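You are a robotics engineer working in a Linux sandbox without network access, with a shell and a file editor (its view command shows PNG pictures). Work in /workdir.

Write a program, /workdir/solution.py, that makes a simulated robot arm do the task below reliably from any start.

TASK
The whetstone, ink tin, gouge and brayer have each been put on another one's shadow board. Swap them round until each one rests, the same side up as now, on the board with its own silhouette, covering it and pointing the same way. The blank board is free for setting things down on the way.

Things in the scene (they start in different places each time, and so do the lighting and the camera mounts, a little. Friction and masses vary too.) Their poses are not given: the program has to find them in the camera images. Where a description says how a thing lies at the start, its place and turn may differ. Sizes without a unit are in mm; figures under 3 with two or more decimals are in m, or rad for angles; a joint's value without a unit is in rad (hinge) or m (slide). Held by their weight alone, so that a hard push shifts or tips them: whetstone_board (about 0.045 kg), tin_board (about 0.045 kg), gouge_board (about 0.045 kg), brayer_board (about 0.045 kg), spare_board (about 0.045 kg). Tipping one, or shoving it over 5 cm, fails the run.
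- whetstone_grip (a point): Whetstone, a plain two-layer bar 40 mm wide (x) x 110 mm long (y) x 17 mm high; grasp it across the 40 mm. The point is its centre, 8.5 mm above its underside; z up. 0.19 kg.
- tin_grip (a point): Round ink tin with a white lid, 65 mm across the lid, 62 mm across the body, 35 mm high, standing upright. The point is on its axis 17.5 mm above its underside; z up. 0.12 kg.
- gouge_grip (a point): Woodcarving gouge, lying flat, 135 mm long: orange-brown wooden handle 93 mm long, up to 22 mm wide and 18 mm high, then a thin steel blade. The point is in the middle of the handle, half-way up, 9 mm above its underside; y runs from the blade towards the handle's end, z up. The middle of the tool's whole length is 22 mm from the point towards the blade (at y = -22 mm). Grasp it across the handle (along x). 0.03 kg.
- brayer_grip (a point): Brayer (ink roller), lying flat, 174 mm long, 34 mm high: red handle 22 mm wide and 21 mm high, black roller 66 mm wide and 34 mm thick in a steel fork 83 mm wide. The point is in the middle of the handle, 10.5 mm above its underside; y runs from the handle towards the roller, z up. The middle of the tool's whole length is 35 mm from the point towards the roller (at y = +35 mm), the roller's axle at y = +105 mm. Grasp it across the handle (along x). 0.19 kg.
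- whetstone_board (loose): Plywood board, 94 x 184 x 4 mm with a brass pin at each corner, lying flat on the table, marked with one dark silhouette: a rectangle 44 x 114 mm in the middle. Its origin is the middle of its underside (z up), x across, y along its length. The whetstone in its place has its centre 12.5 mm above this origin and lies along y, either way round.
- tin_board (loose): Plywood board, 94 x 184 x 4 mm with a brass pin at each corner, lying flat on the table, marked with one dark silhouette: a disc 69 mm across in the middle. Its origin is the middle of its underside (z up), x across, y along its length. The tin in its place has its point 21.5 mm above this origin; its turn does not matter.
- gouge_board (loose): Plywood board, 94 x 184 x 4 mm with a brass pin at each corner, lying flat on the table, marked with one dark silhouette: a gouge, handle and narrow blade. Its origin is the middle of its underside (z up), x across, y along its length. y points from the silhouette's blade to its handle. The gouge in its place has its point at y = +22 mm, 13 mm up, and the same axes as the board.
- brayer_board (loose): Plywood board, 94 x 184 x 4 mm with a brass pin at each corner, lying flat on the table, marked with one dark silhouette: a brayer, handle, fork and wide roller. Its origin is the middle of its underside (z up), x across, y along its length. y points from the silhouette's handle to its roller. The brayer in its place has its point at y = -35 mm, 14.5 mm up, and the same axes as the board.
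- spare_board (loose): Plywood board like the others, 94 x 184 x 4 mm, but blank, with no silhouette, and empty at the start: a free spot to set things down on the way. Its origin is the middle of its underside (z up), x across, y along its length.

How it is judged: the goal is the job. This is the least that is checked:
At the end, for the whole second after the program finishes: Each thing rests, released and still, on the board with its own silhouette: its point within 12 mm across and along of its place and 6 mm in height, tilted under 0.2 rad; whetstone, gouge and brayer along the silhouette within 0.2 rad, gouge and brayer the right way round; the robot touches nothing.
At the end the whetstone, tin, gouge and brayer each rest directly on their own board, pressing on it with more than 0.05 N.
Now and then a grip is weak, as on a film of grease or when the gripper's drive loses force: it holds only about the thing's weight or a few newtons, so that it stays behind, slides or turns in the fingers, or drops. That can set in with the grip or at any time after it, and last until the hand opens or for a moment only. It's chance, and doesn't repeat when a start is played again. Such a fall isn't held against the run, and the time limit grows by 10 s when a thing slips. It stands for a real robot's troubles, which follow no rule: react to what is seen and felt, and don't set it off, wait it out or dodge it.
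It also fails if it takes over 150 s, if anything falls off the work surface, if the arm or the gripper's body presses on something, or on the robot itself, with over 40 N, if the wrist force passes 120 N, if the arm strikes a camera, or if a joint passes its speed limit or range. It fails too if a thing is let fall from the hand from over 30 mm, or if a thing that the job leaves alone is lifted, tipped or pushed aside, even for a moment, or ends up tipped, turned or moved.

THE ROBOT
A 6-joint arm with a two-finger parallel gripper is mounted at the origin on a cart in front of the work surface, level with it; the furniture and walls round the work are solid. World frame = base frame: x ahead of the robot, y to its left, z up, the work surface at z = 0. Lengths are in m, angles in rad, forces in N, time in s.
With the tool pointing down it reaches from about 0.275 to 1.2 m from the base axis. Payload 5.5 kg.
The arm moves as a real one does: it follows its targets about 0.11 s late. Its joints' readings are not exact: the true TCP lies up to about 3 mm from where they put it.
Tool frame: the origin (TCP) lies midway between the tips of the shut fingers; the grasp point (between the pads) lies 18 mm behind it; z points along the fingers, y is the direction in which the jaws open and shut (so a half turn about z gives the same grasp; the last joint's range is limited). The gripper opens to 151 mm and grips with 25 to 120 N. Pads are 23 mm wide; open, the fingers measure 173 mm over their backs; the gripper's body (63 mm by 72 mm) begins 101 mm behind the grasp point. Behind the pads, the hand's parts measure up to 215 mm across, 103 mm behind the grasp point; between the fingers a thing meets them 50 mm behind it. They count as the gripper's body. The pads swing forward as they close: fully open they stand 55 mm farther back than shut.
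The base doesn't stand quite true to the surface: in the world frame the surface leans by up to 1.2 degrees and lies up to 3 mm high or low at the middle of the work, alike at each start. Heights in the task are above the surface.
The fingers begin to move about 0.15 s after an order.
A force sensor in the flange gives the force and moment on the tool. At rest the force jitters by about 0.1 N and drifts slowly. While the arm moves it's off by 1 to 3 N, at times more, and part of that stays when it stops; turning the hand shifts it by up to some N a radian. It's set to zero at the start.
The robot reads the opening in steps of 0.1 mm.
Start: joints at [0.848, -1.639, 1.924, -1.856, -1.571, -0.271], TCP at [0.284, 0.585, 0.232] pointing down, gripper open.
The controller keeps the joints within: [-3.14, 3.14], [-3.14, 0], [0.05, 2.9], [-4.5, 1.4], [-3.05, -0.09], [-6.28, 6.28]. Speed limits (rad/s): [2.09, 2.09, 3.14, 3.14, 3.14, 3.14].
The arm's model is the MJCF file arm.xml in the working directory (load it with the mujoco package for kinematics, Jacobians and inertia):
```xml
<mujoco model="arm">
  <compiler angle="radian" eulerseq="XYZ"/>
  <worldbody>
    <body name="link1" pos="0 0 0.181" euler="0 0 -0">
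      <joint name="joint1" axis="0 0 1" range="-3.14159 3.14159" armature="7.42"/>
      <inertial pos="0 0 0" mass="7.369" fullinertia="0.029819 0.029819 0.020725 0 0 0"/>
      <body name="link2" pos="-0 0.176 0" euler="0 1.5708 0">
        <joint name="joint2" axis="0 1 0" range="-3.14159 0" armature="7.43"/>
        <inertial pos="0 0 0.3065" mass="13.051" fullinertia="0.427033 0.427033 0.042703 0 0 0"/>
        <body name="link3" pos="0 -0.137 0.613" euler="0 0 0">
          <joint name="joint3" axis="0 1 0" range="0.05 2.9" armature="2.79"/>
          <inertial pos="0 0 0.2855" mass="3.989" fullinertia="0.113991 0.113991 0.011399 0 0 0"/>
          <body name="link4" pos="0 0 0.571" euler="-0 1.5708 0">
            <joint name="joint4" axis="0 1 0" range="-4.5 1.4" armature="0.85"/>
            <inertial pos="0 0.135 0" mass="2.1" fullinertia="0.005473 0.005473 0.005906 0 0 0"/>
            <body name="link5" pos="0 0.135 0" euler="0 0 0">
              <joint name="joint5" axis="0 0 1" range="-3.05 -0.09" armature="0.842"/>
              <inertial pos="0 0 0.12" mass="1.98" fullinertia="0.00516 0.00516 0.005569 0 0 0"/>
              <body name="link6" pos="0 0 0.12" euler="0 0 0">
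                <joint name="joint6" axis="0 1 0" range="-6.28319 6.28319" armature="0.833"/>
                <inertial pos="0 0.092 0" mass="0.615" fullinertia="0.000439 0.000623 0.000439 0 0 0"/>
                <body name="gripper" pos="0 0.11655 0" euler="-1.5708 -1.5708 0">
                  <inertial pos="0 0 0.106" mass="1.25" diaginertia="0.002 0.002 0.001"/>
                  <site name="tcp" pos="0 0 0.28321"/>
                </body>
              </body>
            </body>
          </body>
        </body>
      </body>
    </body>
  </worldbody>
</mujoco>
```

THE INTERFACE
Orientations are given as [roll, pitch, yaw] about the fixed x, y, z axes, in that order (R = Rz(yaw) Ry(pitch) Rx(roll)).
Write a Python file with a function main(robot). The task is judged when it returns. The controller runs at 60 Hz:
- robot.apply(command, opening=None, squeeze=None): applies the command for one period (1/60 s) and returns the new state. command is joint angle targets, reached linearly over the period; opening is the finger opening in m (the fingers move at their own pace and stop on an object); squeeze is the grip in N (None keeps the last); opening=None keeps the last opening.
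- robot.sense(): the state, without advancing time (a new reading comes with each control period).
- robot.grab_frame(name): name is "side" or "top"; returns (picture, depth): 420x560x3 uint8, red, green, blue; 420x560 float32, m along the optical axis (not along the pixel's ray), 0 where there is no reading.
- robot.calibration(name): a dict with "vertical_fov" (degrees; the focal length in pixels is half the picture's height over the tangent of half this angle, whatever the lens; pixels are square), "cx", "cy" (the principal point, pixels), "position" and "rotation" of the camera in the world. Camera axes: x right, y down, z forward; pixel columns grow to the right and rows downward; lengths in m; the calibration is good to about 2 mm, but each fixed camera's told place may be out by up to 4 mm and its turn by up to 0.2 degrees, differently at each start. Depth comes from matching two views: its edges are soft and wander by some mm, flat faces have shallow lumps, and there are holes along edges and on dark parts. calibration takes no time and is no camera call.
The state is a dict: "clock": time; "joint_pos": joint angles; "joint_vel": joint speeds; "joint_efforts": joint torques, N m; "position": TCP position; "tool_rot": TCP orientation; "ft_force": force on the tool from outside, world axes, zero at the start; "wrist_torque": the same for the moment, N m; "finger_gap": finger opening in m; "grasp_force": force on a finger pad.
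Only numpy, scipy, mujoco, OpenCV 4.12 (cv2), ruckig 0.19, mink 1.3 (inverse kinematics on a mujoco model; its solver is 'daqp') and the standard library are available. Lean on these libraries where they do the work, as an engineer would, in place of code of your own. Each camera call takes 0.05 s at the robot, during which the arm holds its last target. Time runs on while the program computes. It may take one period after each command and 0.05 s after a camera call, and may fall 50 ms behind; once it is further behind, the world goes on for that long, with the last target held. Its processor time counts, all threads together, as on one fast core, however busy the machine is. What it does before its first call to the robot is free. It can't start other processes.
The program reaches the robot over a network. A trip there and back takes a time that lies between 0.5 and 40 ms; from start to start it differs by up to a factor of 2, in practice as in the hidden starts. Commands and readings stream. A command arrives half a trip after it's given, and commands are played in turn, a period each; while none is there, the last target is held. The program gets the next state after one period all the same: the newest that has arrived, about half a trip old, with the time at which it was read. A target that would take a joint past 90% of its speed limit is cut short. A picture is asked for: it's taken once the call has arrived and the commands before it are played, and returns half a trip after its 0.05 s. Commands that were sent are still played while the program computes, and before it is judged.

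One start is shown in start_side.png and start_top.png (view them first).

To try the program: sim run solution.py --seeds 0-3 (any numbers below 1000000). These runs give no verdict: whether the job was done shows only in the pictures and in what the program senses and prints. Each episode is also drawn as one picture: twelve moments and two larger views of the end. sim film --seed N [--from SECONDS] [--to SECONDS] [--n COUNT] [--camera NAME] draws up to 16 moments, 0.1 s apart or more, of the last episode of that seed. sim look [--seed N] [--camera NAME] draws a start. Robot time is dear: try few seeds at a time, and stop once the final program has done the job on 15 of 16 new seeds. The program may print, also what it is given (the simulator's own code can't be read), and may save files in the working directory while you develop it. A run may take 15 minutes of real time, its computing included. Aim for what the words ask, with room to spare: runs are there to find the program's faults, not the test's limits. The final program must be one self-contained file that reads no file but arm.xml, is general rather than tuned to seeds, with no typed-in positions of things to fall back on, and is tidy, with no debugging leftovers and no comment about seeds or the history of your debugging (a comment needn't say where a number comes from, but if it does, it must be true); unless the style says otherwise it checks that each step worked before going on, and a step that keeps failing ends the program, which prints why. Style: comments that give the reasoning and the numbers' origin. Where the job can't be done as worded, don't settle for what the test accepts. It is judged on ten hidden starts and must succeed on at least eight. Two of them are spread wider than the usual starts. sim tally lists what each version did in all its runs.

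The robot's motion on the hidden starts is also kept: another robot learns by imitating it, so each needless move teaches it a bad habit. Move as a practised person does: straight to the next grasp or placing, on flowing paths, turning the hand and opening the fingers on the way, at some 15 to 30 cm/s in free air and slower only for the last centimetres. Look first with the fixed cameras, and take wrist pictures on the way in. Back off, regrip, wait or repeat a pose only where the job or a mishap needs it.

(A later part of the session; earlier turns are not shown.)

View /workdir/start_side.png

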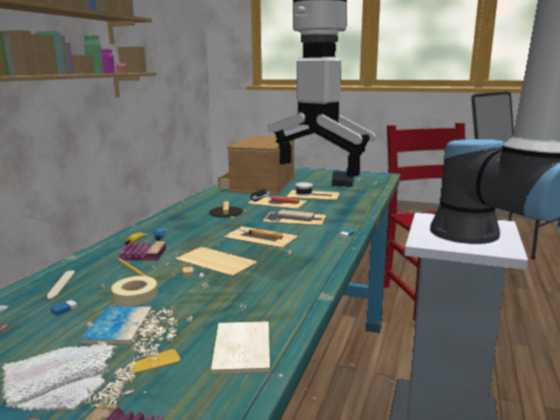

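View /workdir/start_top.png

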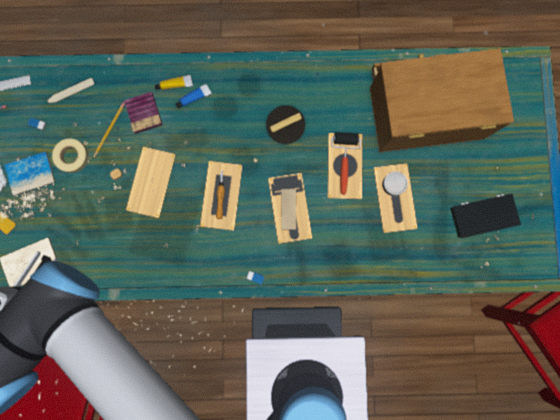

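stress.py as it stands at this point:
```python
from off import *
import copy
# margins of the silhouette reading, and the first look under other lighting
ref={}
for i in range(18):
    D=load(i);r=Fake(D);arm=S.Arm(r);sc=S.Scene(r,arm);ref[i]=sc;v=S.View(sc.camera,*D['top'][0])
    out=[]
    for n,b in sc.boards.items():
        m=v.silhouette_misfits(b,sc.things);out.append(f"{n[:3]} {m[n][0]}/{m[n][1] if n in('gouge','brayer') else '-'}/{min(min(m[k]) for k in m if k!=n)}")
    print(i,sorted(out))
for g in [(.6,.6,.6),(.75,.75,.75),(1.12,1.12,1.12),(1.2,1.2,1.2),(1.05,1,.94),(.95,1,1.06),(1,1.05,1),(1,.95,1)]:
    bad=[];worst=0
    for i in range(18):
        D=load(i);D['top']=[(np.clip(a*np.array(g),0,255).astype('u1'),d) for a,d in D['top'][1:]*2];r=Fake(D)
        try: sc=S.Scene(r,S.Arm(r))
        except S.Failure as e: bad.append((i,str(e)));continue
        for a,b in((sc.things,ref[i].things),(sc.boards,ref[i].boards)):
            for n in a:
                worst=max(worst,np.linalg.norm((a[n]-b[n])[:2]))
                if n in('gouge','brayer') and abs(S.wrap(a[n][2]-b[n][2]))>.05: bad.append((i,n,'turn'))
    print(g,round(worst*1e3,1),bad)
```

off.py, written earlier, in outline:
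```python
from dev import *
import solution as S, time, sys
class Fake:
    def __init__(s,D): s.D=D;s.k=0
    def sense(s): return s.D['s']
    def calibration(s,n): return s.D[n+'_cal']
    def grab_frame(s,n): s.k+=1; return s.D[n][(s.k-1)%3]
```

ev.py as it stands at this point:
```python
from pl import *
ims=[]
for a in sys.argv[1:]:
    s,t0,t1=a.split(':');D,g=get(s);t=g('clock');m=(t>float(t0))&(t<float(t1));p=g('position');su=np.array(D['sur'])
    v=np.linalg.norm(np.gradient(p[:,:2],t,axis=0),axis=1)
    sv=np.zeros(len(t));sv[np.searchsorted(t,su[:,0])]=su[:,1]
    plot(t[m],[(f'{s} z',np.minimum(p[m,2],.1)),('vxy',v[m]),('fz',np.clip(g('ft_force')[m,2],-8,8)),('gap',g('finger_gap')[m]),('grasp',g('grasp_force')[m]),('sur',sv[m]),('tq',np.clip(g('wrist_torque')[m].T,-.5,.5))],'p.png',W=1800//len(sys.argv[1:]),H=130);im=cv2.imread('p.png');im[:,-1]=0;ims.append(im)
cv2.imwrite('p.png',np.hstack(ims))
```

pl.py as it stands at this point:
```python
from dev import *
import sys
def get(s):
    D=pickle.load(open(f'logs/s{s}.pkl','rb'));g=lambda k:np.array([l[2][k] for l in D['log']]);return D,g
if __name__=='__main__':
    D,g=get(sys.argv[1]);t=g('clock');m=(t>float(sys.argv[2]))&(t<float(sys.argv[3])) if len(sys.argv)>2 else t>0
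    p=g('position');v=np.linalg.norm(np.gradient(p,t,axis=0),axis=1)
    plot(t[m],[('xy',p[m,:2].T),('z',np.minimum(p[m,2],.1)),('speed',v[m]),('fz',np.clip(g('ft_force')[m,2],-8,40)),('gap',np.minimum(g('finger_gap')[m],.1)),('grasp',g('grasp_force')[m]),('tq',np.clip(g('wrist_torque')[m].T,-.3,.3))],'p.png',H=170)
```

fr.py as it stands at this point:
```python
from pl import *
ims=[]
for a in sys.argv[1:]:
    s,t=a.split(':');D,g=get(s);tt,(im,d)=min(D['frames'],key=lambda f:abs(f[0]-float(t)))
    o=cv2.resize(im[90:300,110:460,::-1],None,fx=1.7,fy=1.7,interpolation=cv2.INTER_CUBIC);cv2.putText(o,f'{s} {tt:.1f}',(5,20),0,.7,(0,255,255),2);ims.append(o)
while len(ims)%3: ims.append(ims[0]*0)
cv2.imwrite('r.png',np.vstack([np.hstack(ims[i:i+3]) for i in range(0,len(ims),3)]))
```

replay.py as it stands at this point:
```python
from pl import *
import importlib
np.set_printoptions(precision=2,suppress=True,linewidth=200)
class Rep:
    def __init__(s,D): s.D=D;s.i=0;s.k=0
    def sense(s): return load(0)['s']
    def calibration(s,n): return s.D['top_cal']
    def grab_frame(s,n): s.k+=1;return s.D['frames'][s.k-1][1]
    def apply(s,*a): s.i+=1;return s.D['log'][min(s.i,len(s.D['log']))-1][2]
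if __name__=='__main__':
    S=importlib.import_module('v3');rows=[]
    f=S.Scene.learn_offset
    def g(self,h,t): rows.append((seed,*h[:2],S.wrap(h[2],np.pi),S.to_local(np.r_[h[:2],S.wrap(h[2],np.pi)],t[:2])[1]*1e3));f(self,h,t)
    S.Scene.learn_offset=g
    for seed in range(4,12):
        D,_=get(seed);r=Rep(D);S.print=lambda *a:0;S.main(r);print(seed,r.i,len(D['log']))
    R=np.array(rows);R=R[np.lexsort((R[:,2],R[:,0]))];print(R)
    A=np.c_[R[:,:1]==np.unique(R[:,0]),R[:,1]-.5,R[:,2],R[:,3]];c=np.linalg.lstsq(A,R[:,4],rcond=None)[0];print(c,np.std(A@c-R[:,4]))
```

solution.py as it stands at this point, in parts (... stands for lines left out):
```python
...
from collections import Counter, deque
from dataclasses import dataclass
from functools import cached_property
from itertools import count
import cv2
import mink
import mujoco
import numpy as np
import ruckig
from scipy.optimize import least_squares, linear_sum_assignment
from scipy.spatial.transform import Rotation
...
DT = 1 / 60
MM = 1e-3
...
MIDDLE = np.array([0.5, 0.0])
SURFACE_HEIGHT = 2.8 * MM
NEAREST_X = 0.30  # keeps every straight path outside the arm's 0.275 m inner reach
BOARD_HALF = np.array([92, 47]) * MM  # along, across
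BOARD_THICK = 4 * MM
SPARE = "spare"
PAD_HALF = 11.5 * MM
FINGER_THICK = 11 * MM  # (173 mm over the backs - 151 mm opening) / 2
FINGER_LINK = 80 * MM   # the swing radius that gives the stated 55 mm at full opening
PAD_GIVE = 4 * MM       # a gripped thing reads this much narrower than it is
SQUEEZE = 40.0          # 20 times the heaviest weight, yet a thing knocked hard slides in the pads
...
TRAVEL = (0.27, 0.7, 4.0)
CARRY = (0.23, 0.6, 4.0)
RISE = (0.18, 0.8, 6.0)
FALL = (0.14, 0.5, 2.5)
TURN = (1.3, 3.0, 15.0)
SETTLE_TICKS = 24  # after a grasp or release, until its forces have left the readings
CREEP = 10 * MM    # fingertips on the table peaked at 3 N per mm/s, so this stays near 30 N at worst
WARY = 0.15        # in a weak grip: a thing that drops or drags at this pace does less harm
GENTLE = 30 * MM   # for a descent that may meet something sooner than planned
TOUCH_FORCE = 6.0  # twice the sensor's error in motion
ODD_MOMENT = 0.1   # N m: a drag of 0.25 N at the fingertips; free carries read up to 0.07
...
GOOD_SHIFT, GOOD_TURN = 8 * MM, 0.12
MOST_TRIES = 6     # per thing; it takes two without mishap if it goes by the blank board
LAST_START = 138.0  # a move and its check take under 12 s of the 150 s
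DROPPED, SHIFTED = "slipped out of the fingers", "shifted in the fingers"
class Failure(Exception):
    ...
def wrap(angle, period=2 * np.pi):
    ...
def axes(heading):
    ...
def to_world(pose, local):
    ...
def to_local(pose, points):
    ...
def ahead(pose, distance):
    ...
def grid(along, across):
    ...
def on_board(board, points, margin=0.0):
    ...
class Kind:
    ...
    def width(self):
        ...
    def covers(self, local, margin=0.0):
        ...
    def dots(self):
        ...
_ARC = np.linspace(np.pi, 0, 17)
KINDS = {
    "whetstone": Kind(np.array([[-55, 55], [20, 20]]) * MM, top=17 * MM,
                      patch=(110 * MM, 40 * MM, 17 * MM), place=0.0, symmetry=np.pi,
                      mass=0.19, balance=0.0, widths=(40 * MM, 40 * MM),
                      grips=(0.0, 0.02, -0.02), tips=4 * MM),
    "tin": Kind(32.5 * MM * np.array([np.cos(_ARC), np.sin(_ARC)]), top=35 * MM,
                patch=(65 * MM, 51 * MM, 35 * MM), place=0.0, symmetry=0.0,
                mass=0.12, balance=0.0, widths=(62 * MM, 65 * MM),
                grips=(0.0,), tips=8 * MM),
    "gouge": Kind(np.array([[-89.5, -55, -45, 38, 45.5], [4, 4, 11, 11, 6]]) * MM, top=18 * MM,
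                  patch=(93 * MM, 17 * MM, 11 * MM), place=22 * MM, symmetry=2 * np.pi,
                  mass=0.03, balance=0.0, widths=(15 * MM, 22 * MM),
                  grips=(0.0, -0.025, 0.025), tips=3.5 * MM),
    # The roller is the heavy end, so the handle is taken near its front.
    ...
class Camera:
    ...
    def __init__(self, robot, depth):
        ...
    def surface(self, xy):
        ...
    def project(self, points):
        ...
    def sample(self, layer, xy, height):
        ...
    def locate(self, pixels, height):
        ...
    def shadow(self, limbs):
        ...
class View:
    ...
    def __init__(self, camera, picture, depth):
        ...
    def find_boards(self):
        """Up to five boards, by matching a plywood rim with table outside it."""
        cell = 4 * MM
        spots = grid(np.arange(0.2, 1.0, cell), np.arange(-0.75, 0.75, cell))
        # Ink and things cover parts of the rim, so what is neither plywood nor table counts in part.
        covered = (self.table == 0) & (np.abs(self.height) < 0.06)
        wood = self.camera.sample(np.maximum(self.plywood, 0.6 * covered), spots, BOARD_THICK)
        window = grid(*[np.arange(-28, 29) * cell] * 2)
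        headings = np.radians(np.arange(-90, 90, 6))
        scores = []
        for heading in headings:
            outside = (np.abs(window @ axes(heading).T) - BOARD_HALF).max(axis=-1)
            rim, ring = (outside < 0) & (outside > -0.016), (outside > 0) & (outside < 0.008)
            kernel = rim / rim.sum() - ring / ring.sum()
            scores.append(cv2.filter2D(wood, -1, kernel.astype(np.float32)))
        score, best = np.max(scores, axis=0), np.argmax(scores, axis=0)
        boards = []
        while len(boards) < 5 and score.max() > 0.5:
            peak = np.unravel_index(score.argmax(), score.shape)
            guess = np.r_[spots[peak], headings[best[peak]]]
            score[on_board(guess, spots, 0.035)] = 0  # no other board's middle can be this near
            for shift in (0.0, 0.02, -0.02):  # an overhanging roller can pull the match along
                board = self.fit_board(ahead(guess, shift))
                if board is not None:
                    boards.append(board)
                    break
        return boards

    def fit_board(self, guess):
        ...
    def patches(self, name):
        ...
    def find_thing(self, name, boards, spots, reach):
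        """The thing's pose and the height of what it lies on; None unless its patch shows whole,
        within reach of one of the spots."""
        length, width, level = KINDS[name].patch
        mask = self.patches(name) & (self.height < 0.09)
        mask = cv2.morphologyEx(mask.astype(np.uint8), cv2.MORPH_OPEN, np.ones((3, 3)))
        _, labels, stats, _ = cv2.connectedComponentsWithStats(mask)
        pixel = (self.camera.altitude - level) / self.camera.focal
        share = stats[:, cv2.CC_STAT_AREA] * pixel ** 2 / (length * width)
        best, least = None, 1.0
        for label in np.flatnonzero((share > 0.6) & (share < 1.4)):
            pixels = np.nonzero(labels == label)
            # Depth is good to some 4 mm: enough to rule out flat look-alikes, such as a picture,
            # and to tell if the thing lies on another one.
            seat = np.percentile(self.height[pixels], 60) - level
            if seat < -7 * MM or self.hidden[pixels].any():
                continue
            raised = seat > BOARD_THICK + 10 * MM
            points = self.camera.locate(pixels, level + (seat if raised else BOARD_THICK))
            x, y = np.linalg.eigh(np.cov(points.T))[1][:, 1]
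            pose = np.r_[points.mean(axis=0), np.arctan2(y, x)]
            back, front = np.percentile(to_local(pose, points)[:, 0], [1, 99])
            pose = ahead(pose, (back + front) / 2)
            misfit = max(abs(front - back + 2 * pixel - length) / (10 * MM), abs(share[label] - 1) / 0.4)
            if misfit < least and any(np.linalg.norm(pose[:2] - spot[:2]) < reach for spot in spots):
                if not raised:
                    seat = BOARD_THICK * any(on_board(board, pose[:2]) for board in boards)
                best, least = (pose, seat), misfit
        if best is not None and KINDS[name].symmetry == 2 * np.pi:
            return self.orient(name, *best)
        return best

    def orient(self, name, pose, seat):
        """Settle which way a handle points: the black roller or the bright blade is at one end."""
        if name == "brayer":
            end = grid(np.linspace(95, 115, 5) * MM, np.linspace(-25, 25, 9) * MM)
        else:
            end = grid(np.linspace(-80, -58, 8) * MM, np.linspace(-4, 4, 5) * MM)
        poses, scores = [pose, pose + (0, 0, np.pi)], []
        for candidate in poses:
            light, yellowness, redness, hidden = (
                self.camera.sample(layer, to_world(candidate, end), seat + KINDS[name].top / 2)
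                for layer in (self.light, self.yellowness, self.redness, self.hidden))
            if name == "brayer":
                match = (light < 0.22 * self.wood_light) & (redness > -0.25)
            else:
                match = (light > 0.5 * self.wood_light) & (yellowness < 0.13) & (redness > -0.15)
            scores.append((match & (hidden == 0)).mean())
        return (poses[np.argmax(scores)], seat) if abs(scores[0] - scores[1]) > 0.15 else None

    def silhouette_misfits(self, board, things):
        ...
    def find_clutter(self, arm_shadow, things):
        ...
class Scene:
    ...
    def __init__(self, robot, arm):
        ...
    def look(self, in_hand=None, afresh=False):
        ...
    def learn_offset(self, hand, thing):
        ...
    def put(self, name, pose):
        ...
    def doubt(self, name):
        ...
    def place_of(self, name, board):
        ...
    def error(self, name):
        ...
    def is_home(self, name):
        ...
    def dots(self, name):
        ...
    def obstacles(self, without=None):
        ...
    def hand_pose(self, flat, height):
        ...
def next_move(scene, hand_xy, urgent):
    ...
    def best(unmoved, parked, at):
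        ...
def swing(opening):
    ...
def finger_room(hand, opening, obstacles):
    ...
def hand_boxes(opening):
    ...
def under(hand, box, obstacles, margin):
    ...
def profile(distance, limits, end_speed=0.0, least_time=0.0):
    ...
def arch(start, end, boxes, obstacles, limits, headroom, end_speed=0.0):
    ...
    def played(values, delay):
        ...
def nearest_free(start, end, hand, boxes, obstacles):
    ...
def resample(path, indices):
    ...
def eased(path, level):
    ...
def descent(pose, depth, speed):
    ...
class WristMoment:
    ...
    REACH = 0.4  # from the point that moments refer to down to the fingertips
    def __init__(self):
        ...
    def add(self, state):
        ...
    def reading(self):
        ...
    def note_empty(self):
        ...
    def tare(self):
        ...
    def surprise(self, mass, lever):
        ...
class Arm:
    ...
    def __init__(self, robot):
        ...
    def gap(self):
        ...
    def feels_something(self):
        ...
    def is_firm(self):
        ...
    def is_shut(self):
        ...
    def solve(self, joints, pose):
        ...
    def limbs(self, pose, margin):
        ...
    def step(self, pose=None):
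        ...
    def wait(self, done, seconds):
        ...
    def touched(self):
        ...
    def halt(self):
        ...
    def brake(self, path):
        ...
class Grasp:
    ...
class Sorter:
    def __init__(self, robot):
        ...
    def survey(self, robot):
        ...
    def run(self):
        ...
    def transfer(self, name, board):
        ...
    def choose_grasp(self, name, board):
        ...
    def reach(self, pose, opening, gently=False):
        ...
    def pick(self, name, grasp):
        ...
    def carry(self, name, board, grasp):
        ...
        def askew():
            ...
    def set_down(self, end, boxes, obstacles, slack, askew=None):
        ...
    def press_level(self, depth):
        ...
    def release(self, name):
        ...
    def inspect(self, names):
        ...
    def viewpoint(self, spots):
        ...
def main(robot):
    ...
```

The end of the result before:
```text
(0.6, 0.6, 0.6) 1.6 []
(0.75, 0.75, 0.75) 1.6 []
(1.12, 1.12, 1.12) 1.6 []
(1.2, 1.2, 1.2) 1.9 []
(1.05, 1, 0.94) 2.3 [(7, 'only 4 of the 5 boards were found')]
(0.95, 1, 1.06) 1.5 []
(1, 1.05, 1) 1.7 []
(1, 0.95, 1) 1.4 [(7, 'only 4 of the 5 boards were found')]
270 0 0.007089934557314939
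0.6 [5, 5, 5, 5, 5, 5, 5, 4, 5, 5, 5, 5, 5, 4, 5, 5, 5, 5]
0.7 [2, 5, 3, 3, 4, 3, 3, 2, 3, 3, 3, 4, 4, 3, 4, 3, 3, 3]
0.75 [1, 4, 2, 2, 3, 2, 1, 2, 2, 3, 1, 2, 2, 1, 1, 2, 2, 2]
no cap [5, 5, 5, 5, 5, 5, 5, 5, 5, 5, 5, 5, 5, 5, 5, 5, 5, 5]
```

```bash
cd /workdir; sed -i 's/score.max() > 0.5:/score.max() > 0.35:  # boards score 0.55 and up/' solution.py; python stress.py | tail -8
python - <<'E'
from off import *
src=open('solution.py').read()
ns={'__name__':'solution'};exec(src.replace('len(boards) < 5 and','len(boards) < 9 and').replace("            peak = np.un","            top=score.max()\n            peak = np.un").replace("boards.append(board)","boards.append(round(float(top),2))"),ns)
for i in range(18): print(ns['View'](ns['Camera'](Fake(load(i)),load(i)['top'][0][1]),*load(i)['top'][0]).find_boards())
E
bash goi.sh 16-17 "FRAC=.45; WHO=dict(brayer=(.0015,400))"
```

```text
(0.6, 0.6, 0.6) 1.6 []
(0.75, 0.75, 0.75) 1.6 []
(1.12, 1.12, 1.12) 1.6 []
(1.2, 1.2, 1.2) 1.9 []
(1.05, 1, 0.94) 2.3 []
(0.95, 1, 1.06) 1.5 []
(1, 1.05, 1) 1.7 []
(1, 0.95, 1) 1.4 []
[0.76, 0.74, 0.68, 0.66, 0.66]
[0.85, 0.82, 0.76, 0.75, 0.71]
[0.77, 0.77, 0.72, 0.67, 0.61]
[0.77, 0.76, 0.72, 0.69, 0.66]
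[0.83, 0.79, 0.78, 0.73, 0.63]
[0.78, 0.77, 0.75, 0.7, 0.66]
[0.76, 0.74, 0.71, 0.67, 0.64]
[0.76, 0.75, 0.7, 0.7, 0.51]
[0.77, 0.76, 0.74, 0.68, 0.66]
[0.8, 0.78, 0.78, 0.68, 0.65]
[0.77, 0.74, 0.71, 0.7, 0.65]
[0.78, 0.76, 0.73, 0.71, 0.69]
[0.8, 0.79, 0.73, 0.71, 0.69]
[0.79, 0.71, 0.71, 0.62, 0.6]
[0.78, 0.75, 0.73, 0.73, 0.67]
[0.76, 0.75, 0.72, 0.69, 0.69]
[0.78, 0.78, 0.75, 0.69, 0.66]
[0.77, 0.76, 0.75, 0.68, 0.65]
seed 16: ran (28.49 s, 0.17 s of it while the program computed)
  peaks (forces smoothed over 0.04 s; joint_speed as a share of its limit): {'wrist_N': 13.47, 'joint_speed': 0.27}
  printed:
      0.0-5.8 gouge spare minF 39 sur 0.064 offset [0. 0.] unchecked {'gouge'}
      5.8-10.5 tin tin minF 43 sur 0.033 offset [ 0.  -0.6] unchecked {'tin'}
      10.5-16.2 gouge gouge minF 40 sur 0.023 offset [ 0.2 -2.1] unchecked {'gouge'}
      16.2-20.1 whetstone spare minF 41 sur 0.042 offset [ 0.2 -2.2] unchecked {'whetstone'}
      inject brayer 23.0
    Stopped: the fingers don't open.
seed 17: ran (7.78 s, 0.17 s of it while the program computed)
  peaks (forces smoothed over 0.04 s; joint_speed as a share of its limit): {'wrist_N': 14.14, 'joint_speed': 0.25}
  printed:
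      inject brayer 3.4
    Stopped: the fingers don't open.
seed 16 drawn, picture: /workdir/pics/film_41_16.png
seed 17 drawn, picture: /workdir/pics/film_41_17.png
2 run
```

```bash
cd /workdir; sed -i 's/# boards score 0.55 and up/# boards score 0.5 and up/' solution.py; sed -i "s/^    if _I\['left'\]>0: /    if o: _I['left']=0\n    if _I['left']>0: /" inj.txt; bash goi.sh 16-17 "FRAC=.45; WHO=dict(brayer=(.0028,400))"; python ev.py 16:22:26 17:2.5:6.5;  sim film --seed 17 --from 3.2 --to 6 --n 12 --camera side
```

View /workdir/p.png

```text
seed 16: ran (37.63 s, 0.13 s of it while the program computed)
  peaks (forces smoothed over 0.04 s; joint_speed as a share of its limit): {'wrist_N': 13.41, 'joint_speed': 0.35}
  printed:
      0.0-6.0 gouge spare minF 39 sur 0.047 offset [0. 0.] unchecked {'gouge'}
      6.0-10.6 tin tin minF 42 sur 0.046 offset [ 0.  -0.5] unchecked {'tin'}
      10.6-16.3 gouge gouge minF 40 sur 0.023 offset [ 0.2 -1.9] unchecked {'gouge'}
      16.3-20.2 whetstone spare minF 41 sur 0.040 offset [ 0.1 -2.2] unchecked {'whetstone'}
      inject brayer 23.2
    25.6 s: the brayer shifted in the fingers
      25.6-27.4 inspect
      20.2-27.4 brayer brayer minF 3 sur 0.116 offset [ 0.1 -2. ] unchecked set()
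      27.4-31.1 brayer brayer minF 40 sur 0.039 offset [ 0.1 -2. ] unchecked {'brayer'}
      31.1-35.1 whetstone whetstone minF 41 sur 0.050 offset [ 0.2 -2. ] unchecked {'whetstone'}
      35.1-36.3 inspect
    whetstone: in place to +0.4 mm along, -1.6 mm across, -0.05 rad
    tin: in place to -1.0 mm along, -2.6 mm across, +0.00 rad
    gouge: in place to +0.2 mm along, +0.9 mm across, +0.01 rad
    brayer: in place to +0.1 mm along, +1.3 mm across, +0.00 rad
seed 17: ran (35.38 s, 0.2 s of it while the program computed)
  peaks (forces smoothed over 0.04 s; joint_speed as a share of its limit): {'wrist_N': 16.81, 'joint_speed': 0.34}
  printed:
      inject brayer 3.3
    5.4 s: the brayer shifted in the fingers
      5.4-7.2 inspect
      0.0-7.2 brayer spare minF 4 sur 0.034 offset [0. 0.] unchecked set()
      7.2-11.0 brayer spare minF 39 sur 0.000 offset [0. 0.] unchecked {'brayer'}
      11.0-15.7 tin tin minF 41 sur 0.044 offset [-0.   2.7] unchecked {'tin'}
      15.7-21.9 gouge gouge minF 39 sur 0.087 offset [-0.1  1.8] unchecked {'gouge'}
      21.9-25.8 whetstone whetstone minF 40 sur 0.023 offset [-0.   2.2] unchecked {'whetstone'}
      25.8-31.2 brayer brayer minF 39 sur 0.033 offset [0.4 3. ] unchecked {'brayer'}
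      31.2-34.0 inspect
    whetstone: in place to +1.0 mm along, -3.2 mm across, +0.02 rad
    tin: in place to -0.7 mm along, -1.6 mm across, +0.00 rad
    gouge: in place to +2.7 mm along, -1.2 mm across, -0.02 rad
    brayer: in place to +0.4 mm along, +0.5 mm across, -0.01 rad
seed 16 drawn, picture: /workdir/pics/film_43_16.png
seed 17 drawn, picture: /workdir/pics/film_43_17.png
2 run

picture: /workdir/pics/part_1_17.png
```

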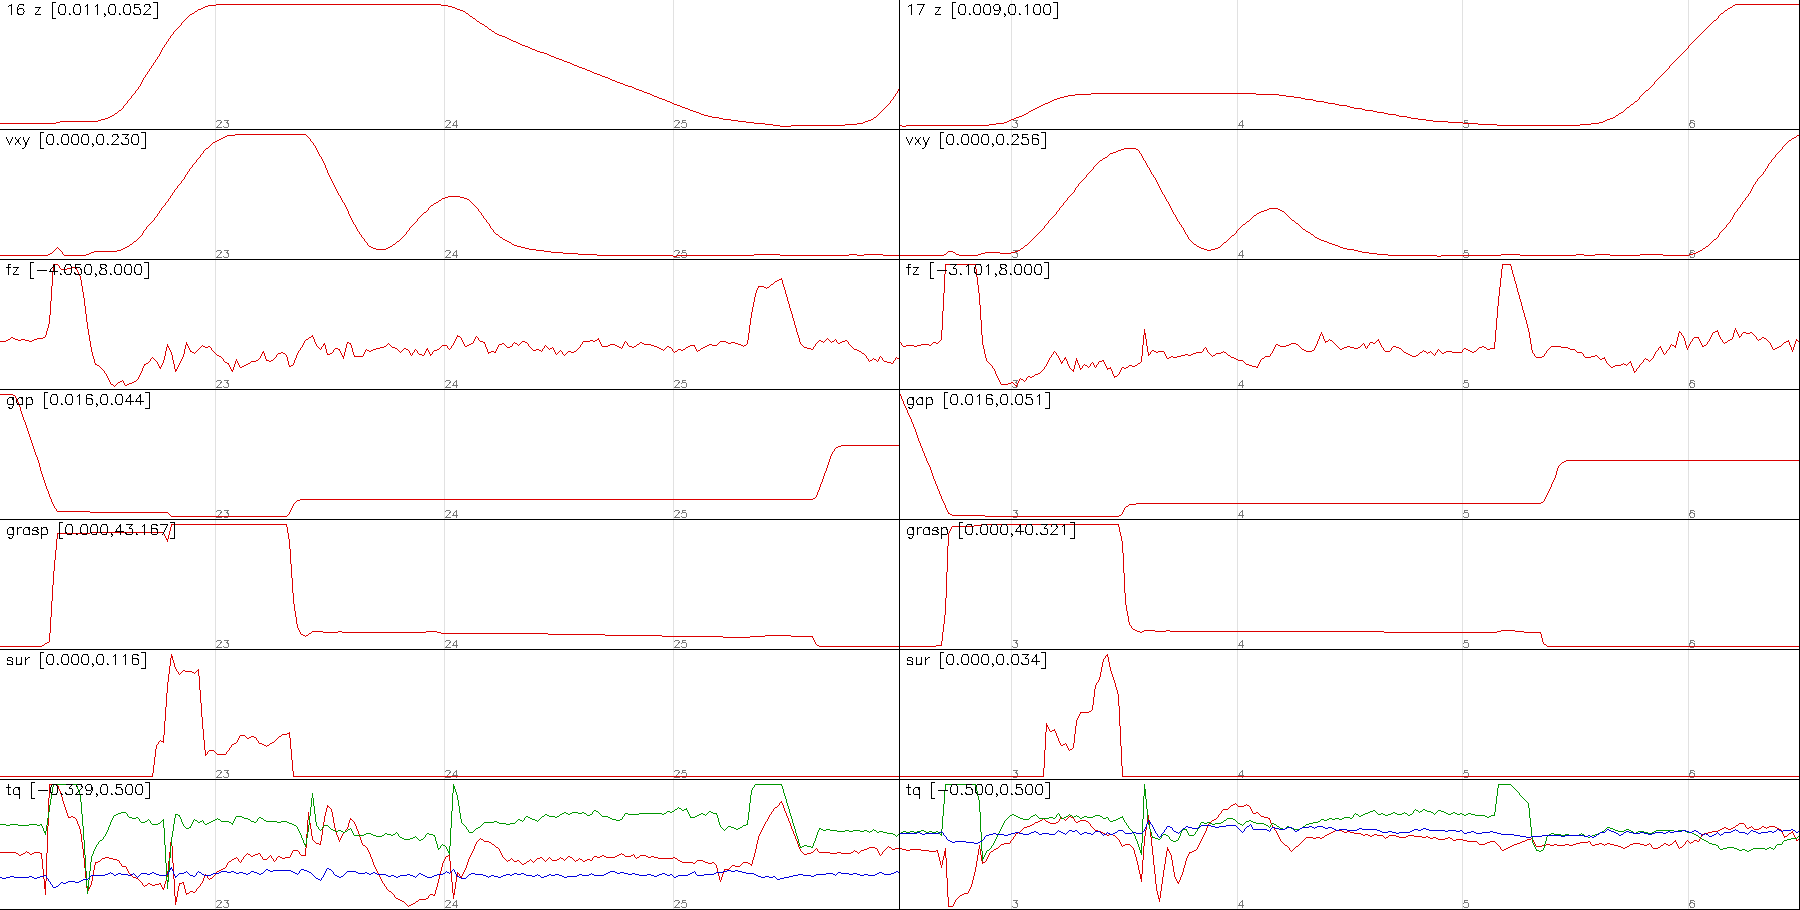

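```bash
cd /workdir; python - <<'E'
from pl import *
D,g=get(17);t=g('clock');p=g('position')
print([round(f[0],1) for f in D['frames']]);print(np.c_[t,p][t>31][::12].round(3))
E
python fr.py 17:31.2 17:32.5 17:34 17:7.2 16:27.4 16:36.3; python ev.py 17:16:22
```

View /workdir/r.png

View /workdir/p.png

```text
[0, 2.4, 5.2, 7.2, 9.1, 10.8, 12.8, 15.5, 18.9, 21.7, 23.5, 25.6, 28.5, 31.1, 32.7, 34.0]
[[ 3.1008e+01  4.6200e-01 -8.1000e-02  1.2000e-02]
 [ 3.1275e+01  4.6200e-01 -8.1000e-02  1.2000e-02]
 [ 3.1475e+01  4.6100e-01 -8.1000e-02  1.4000e-02]
 [ 3.1675e+01  4.6100e-01 -8.1000e-02  3.6000e-02]
 [ 3.1875e+01  4.5400e-01 -8.2000e-02  6.9000e-02]
 [ 3.2075e+01  4.2300e-01 -8.2000e-02  8.0000e-02]
 [ 3.2275e+01  3.7200e-01 -8.2000e-02  8.0000e-02]
 [ 3.2475e+01  3.3000e-01 -8.1000e-02  8.0000e-02]
 [ 3.2675e+01  3.1300e-01 -8.1000e-02  8.0000e-02]
 [ 3.2933e+01  3.1200e-01 -8.1000e-02  8.1000e-02]
 [ 3.3133e+01  3.1200e-01 -8.5000e-02  9.6000e-02]
 [ 3.3333e+01  3.1200e-01 -1.1000e-01  1.1100e-01]
 [ 3.3533e+01  3.1200e-01 -1.4900e-01  1.1000e-01]
 [ 3.3733e+01  3.1200e-01 -1.7600e-01  9.8000e-02]
 [ 3.3933e+01  3.1100e-01 -1.8100e-01  8.3000e-02]]
```

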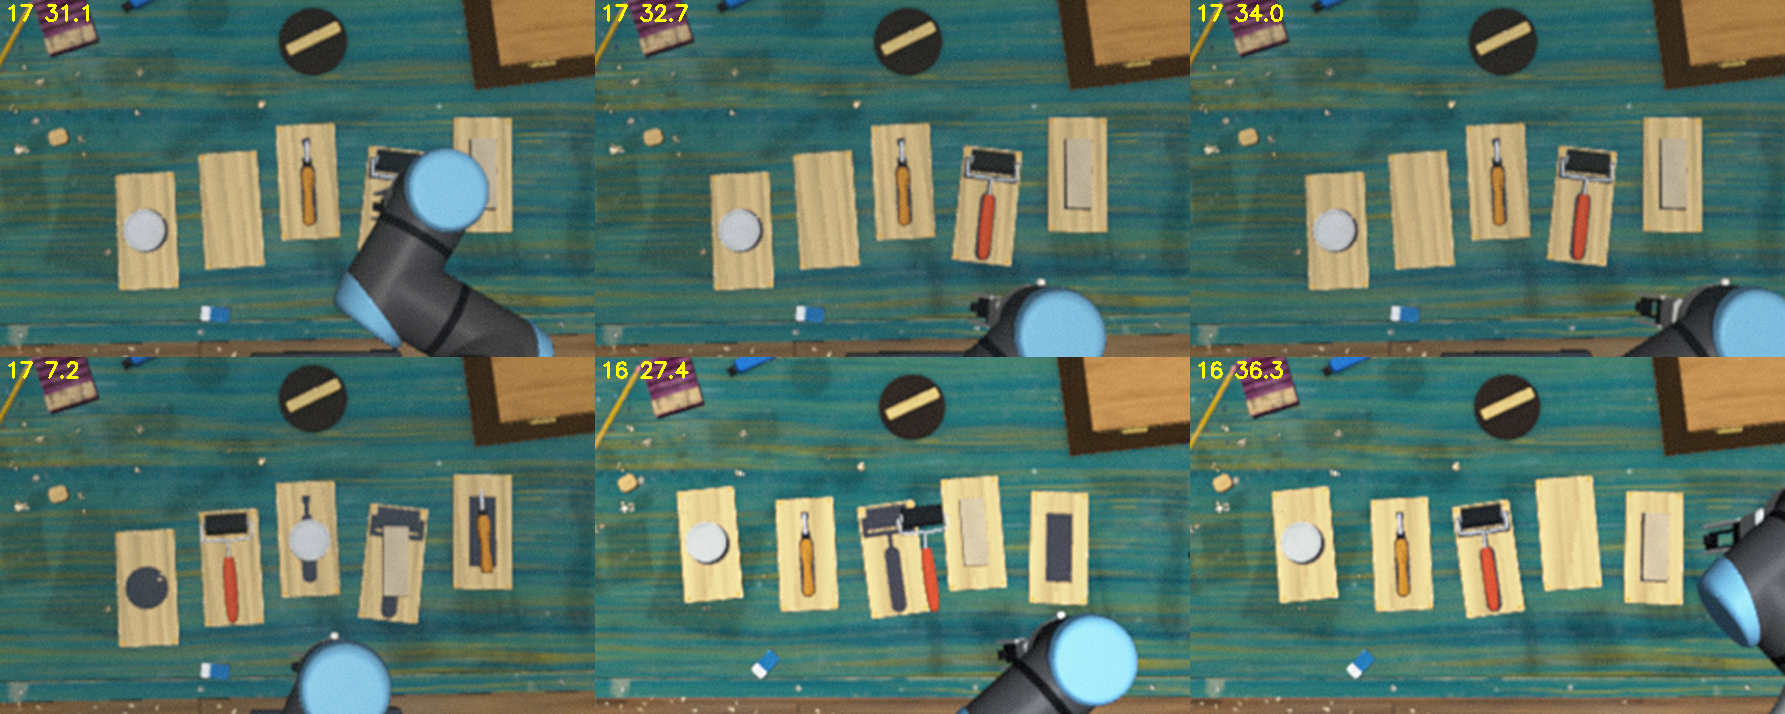

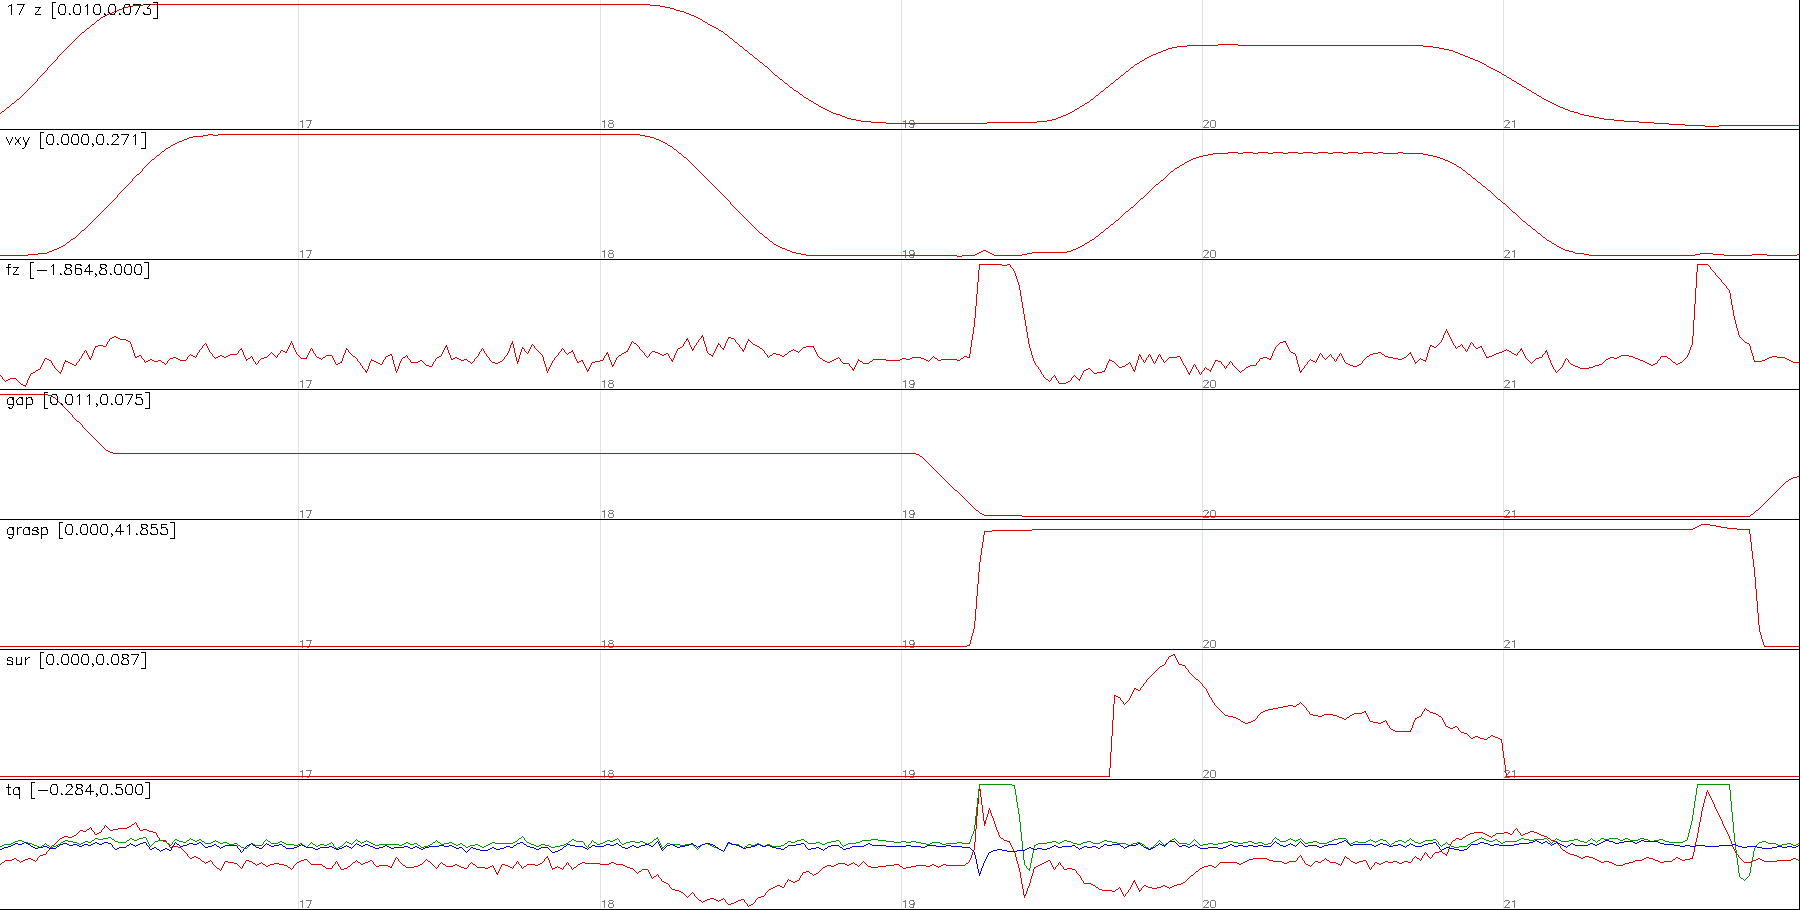

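```bash
cd /workdir; cat > miss.py <<'E'
from replay import *
import glob,re
src=open('solution.py').read()
src=src.replace("            if seat < -7 * MM or self.hidden[pixels].any():\n","            WHY.append(dict(name=name,share=share[label],seat=seat,hid=self.hidden[pixels].any(),at=self.camera.locate(pixels,level).mean(0)))\n            if seat < -7 * MM or self.hidden[pixels].any():\n")
src=src.replace("            if misfit < least and","            WHY[-1].update(dl=front-back+2*pixel-length)\n            if misfit < least and")
src=src.replace("        return (poses[np.argmax","        ORI.append((name,max(scores),min(scores)))\n        return (poses[np.argmax")
import types;S=types.ModuleType('sol');sys.modules['sol']=S;exec(src,S.__dict__);S.WHY=[];S.ORI=[]
rows=[];miss=0
for f in sorted(glob.glob('logs/s*.pkl')):
    s=re.findall(r'\d+',f)[0];D,_=get(s);r=Rep(D);sc=S.Scene(r,S.Arm(r))
    for t,fr in D['frames']:
        v=S.View(sc.camera,*fr)
        for n in S.KINDS:
            S.WHY.clear();o=v.find_thing(n,sc.boards.values(),sc.boards.values(),.12)
            c=[w for w in S.WHY if not w['hid'] and any(np.linalg.norm(w['at']-b[:2])<.1 for b in sc.boards.values())]
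            if o is None and c: print(s,round(t,1),n,[{k:np.round(x,4).tolist() for k,x in w.items() if k in('share','seat','dl')} for w in c],S.ORI[-1] if n in('gouge','brayer') else '')
            elif o is not None and len(c)==1: rows.append((n,c[0]['share'],c[0]['seat']*1e3,c[0]['dl']*1e3))
for n in S.KINDS:
    a=np.array([r[1:] for r in rows if r[0]==n]);print(n,len(a),'share/seat/dl pct',np.percentile(a,[0,2,50,98,100],axis=0).T.round(2).tolist())
for n in('gouge','brayer'):
    a=np.array([r[1:] for r in S.ORI if r[0]==n]);print(n,np.percentile(a,[0,2,10,50,98,100],axis=0).T)
E
python miss.py
```

```text
17 32.7 brayer [{'share': 0.9508, 'seat': 0.00559999980032444, 'dl': -0.0021}] ('brayer', np.float64(0.08888888888888889), np.float64(0.0))
whetstone 182 share/seat/dl pct [[0.93, 0.94, 1.04, 1.15, 1.18], [-0.44, 0.37, 1.91, 3.64, 4.22], [0.67, 2.51, 4.29, 6.9, 6.94]]
tin 195 share/seat/dl pct [[0.88, 0.9, 0.95, 1.02, 1.02], [-0.7, -0.19, 2.51, 5.84, 17.82], [-2.22, -1.31, 0.91, 3.31, 3.95]]
gouge 196 share/seat/dl pct [[0.68, 0.69, 0.8, 0.9, 0.91], [0.84, 1.72, 4.37, 6.64, 7.2], [-3.04, -2.35, 0.18, 1.77, 2.87]]
brayer 199 share/seat/dl pct [[0.81, 0.81, 0.95, 1.04, 1.06], [1.09, 1.39, 5.72, 8.08, 8.96], [-3.55, -2.77, -0.82, 0.82, 3.04]]
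gouge [[0.5  0.57 0.6  0.78 0.95 1.  ]
 [0.   0.   0.   0.   0.05 0.1 ]]
brayer [[0.09 0.32 0.62 0.98 1.   1.  ]
 [0.   0.   0.   0.   0.   0.  ]]
```

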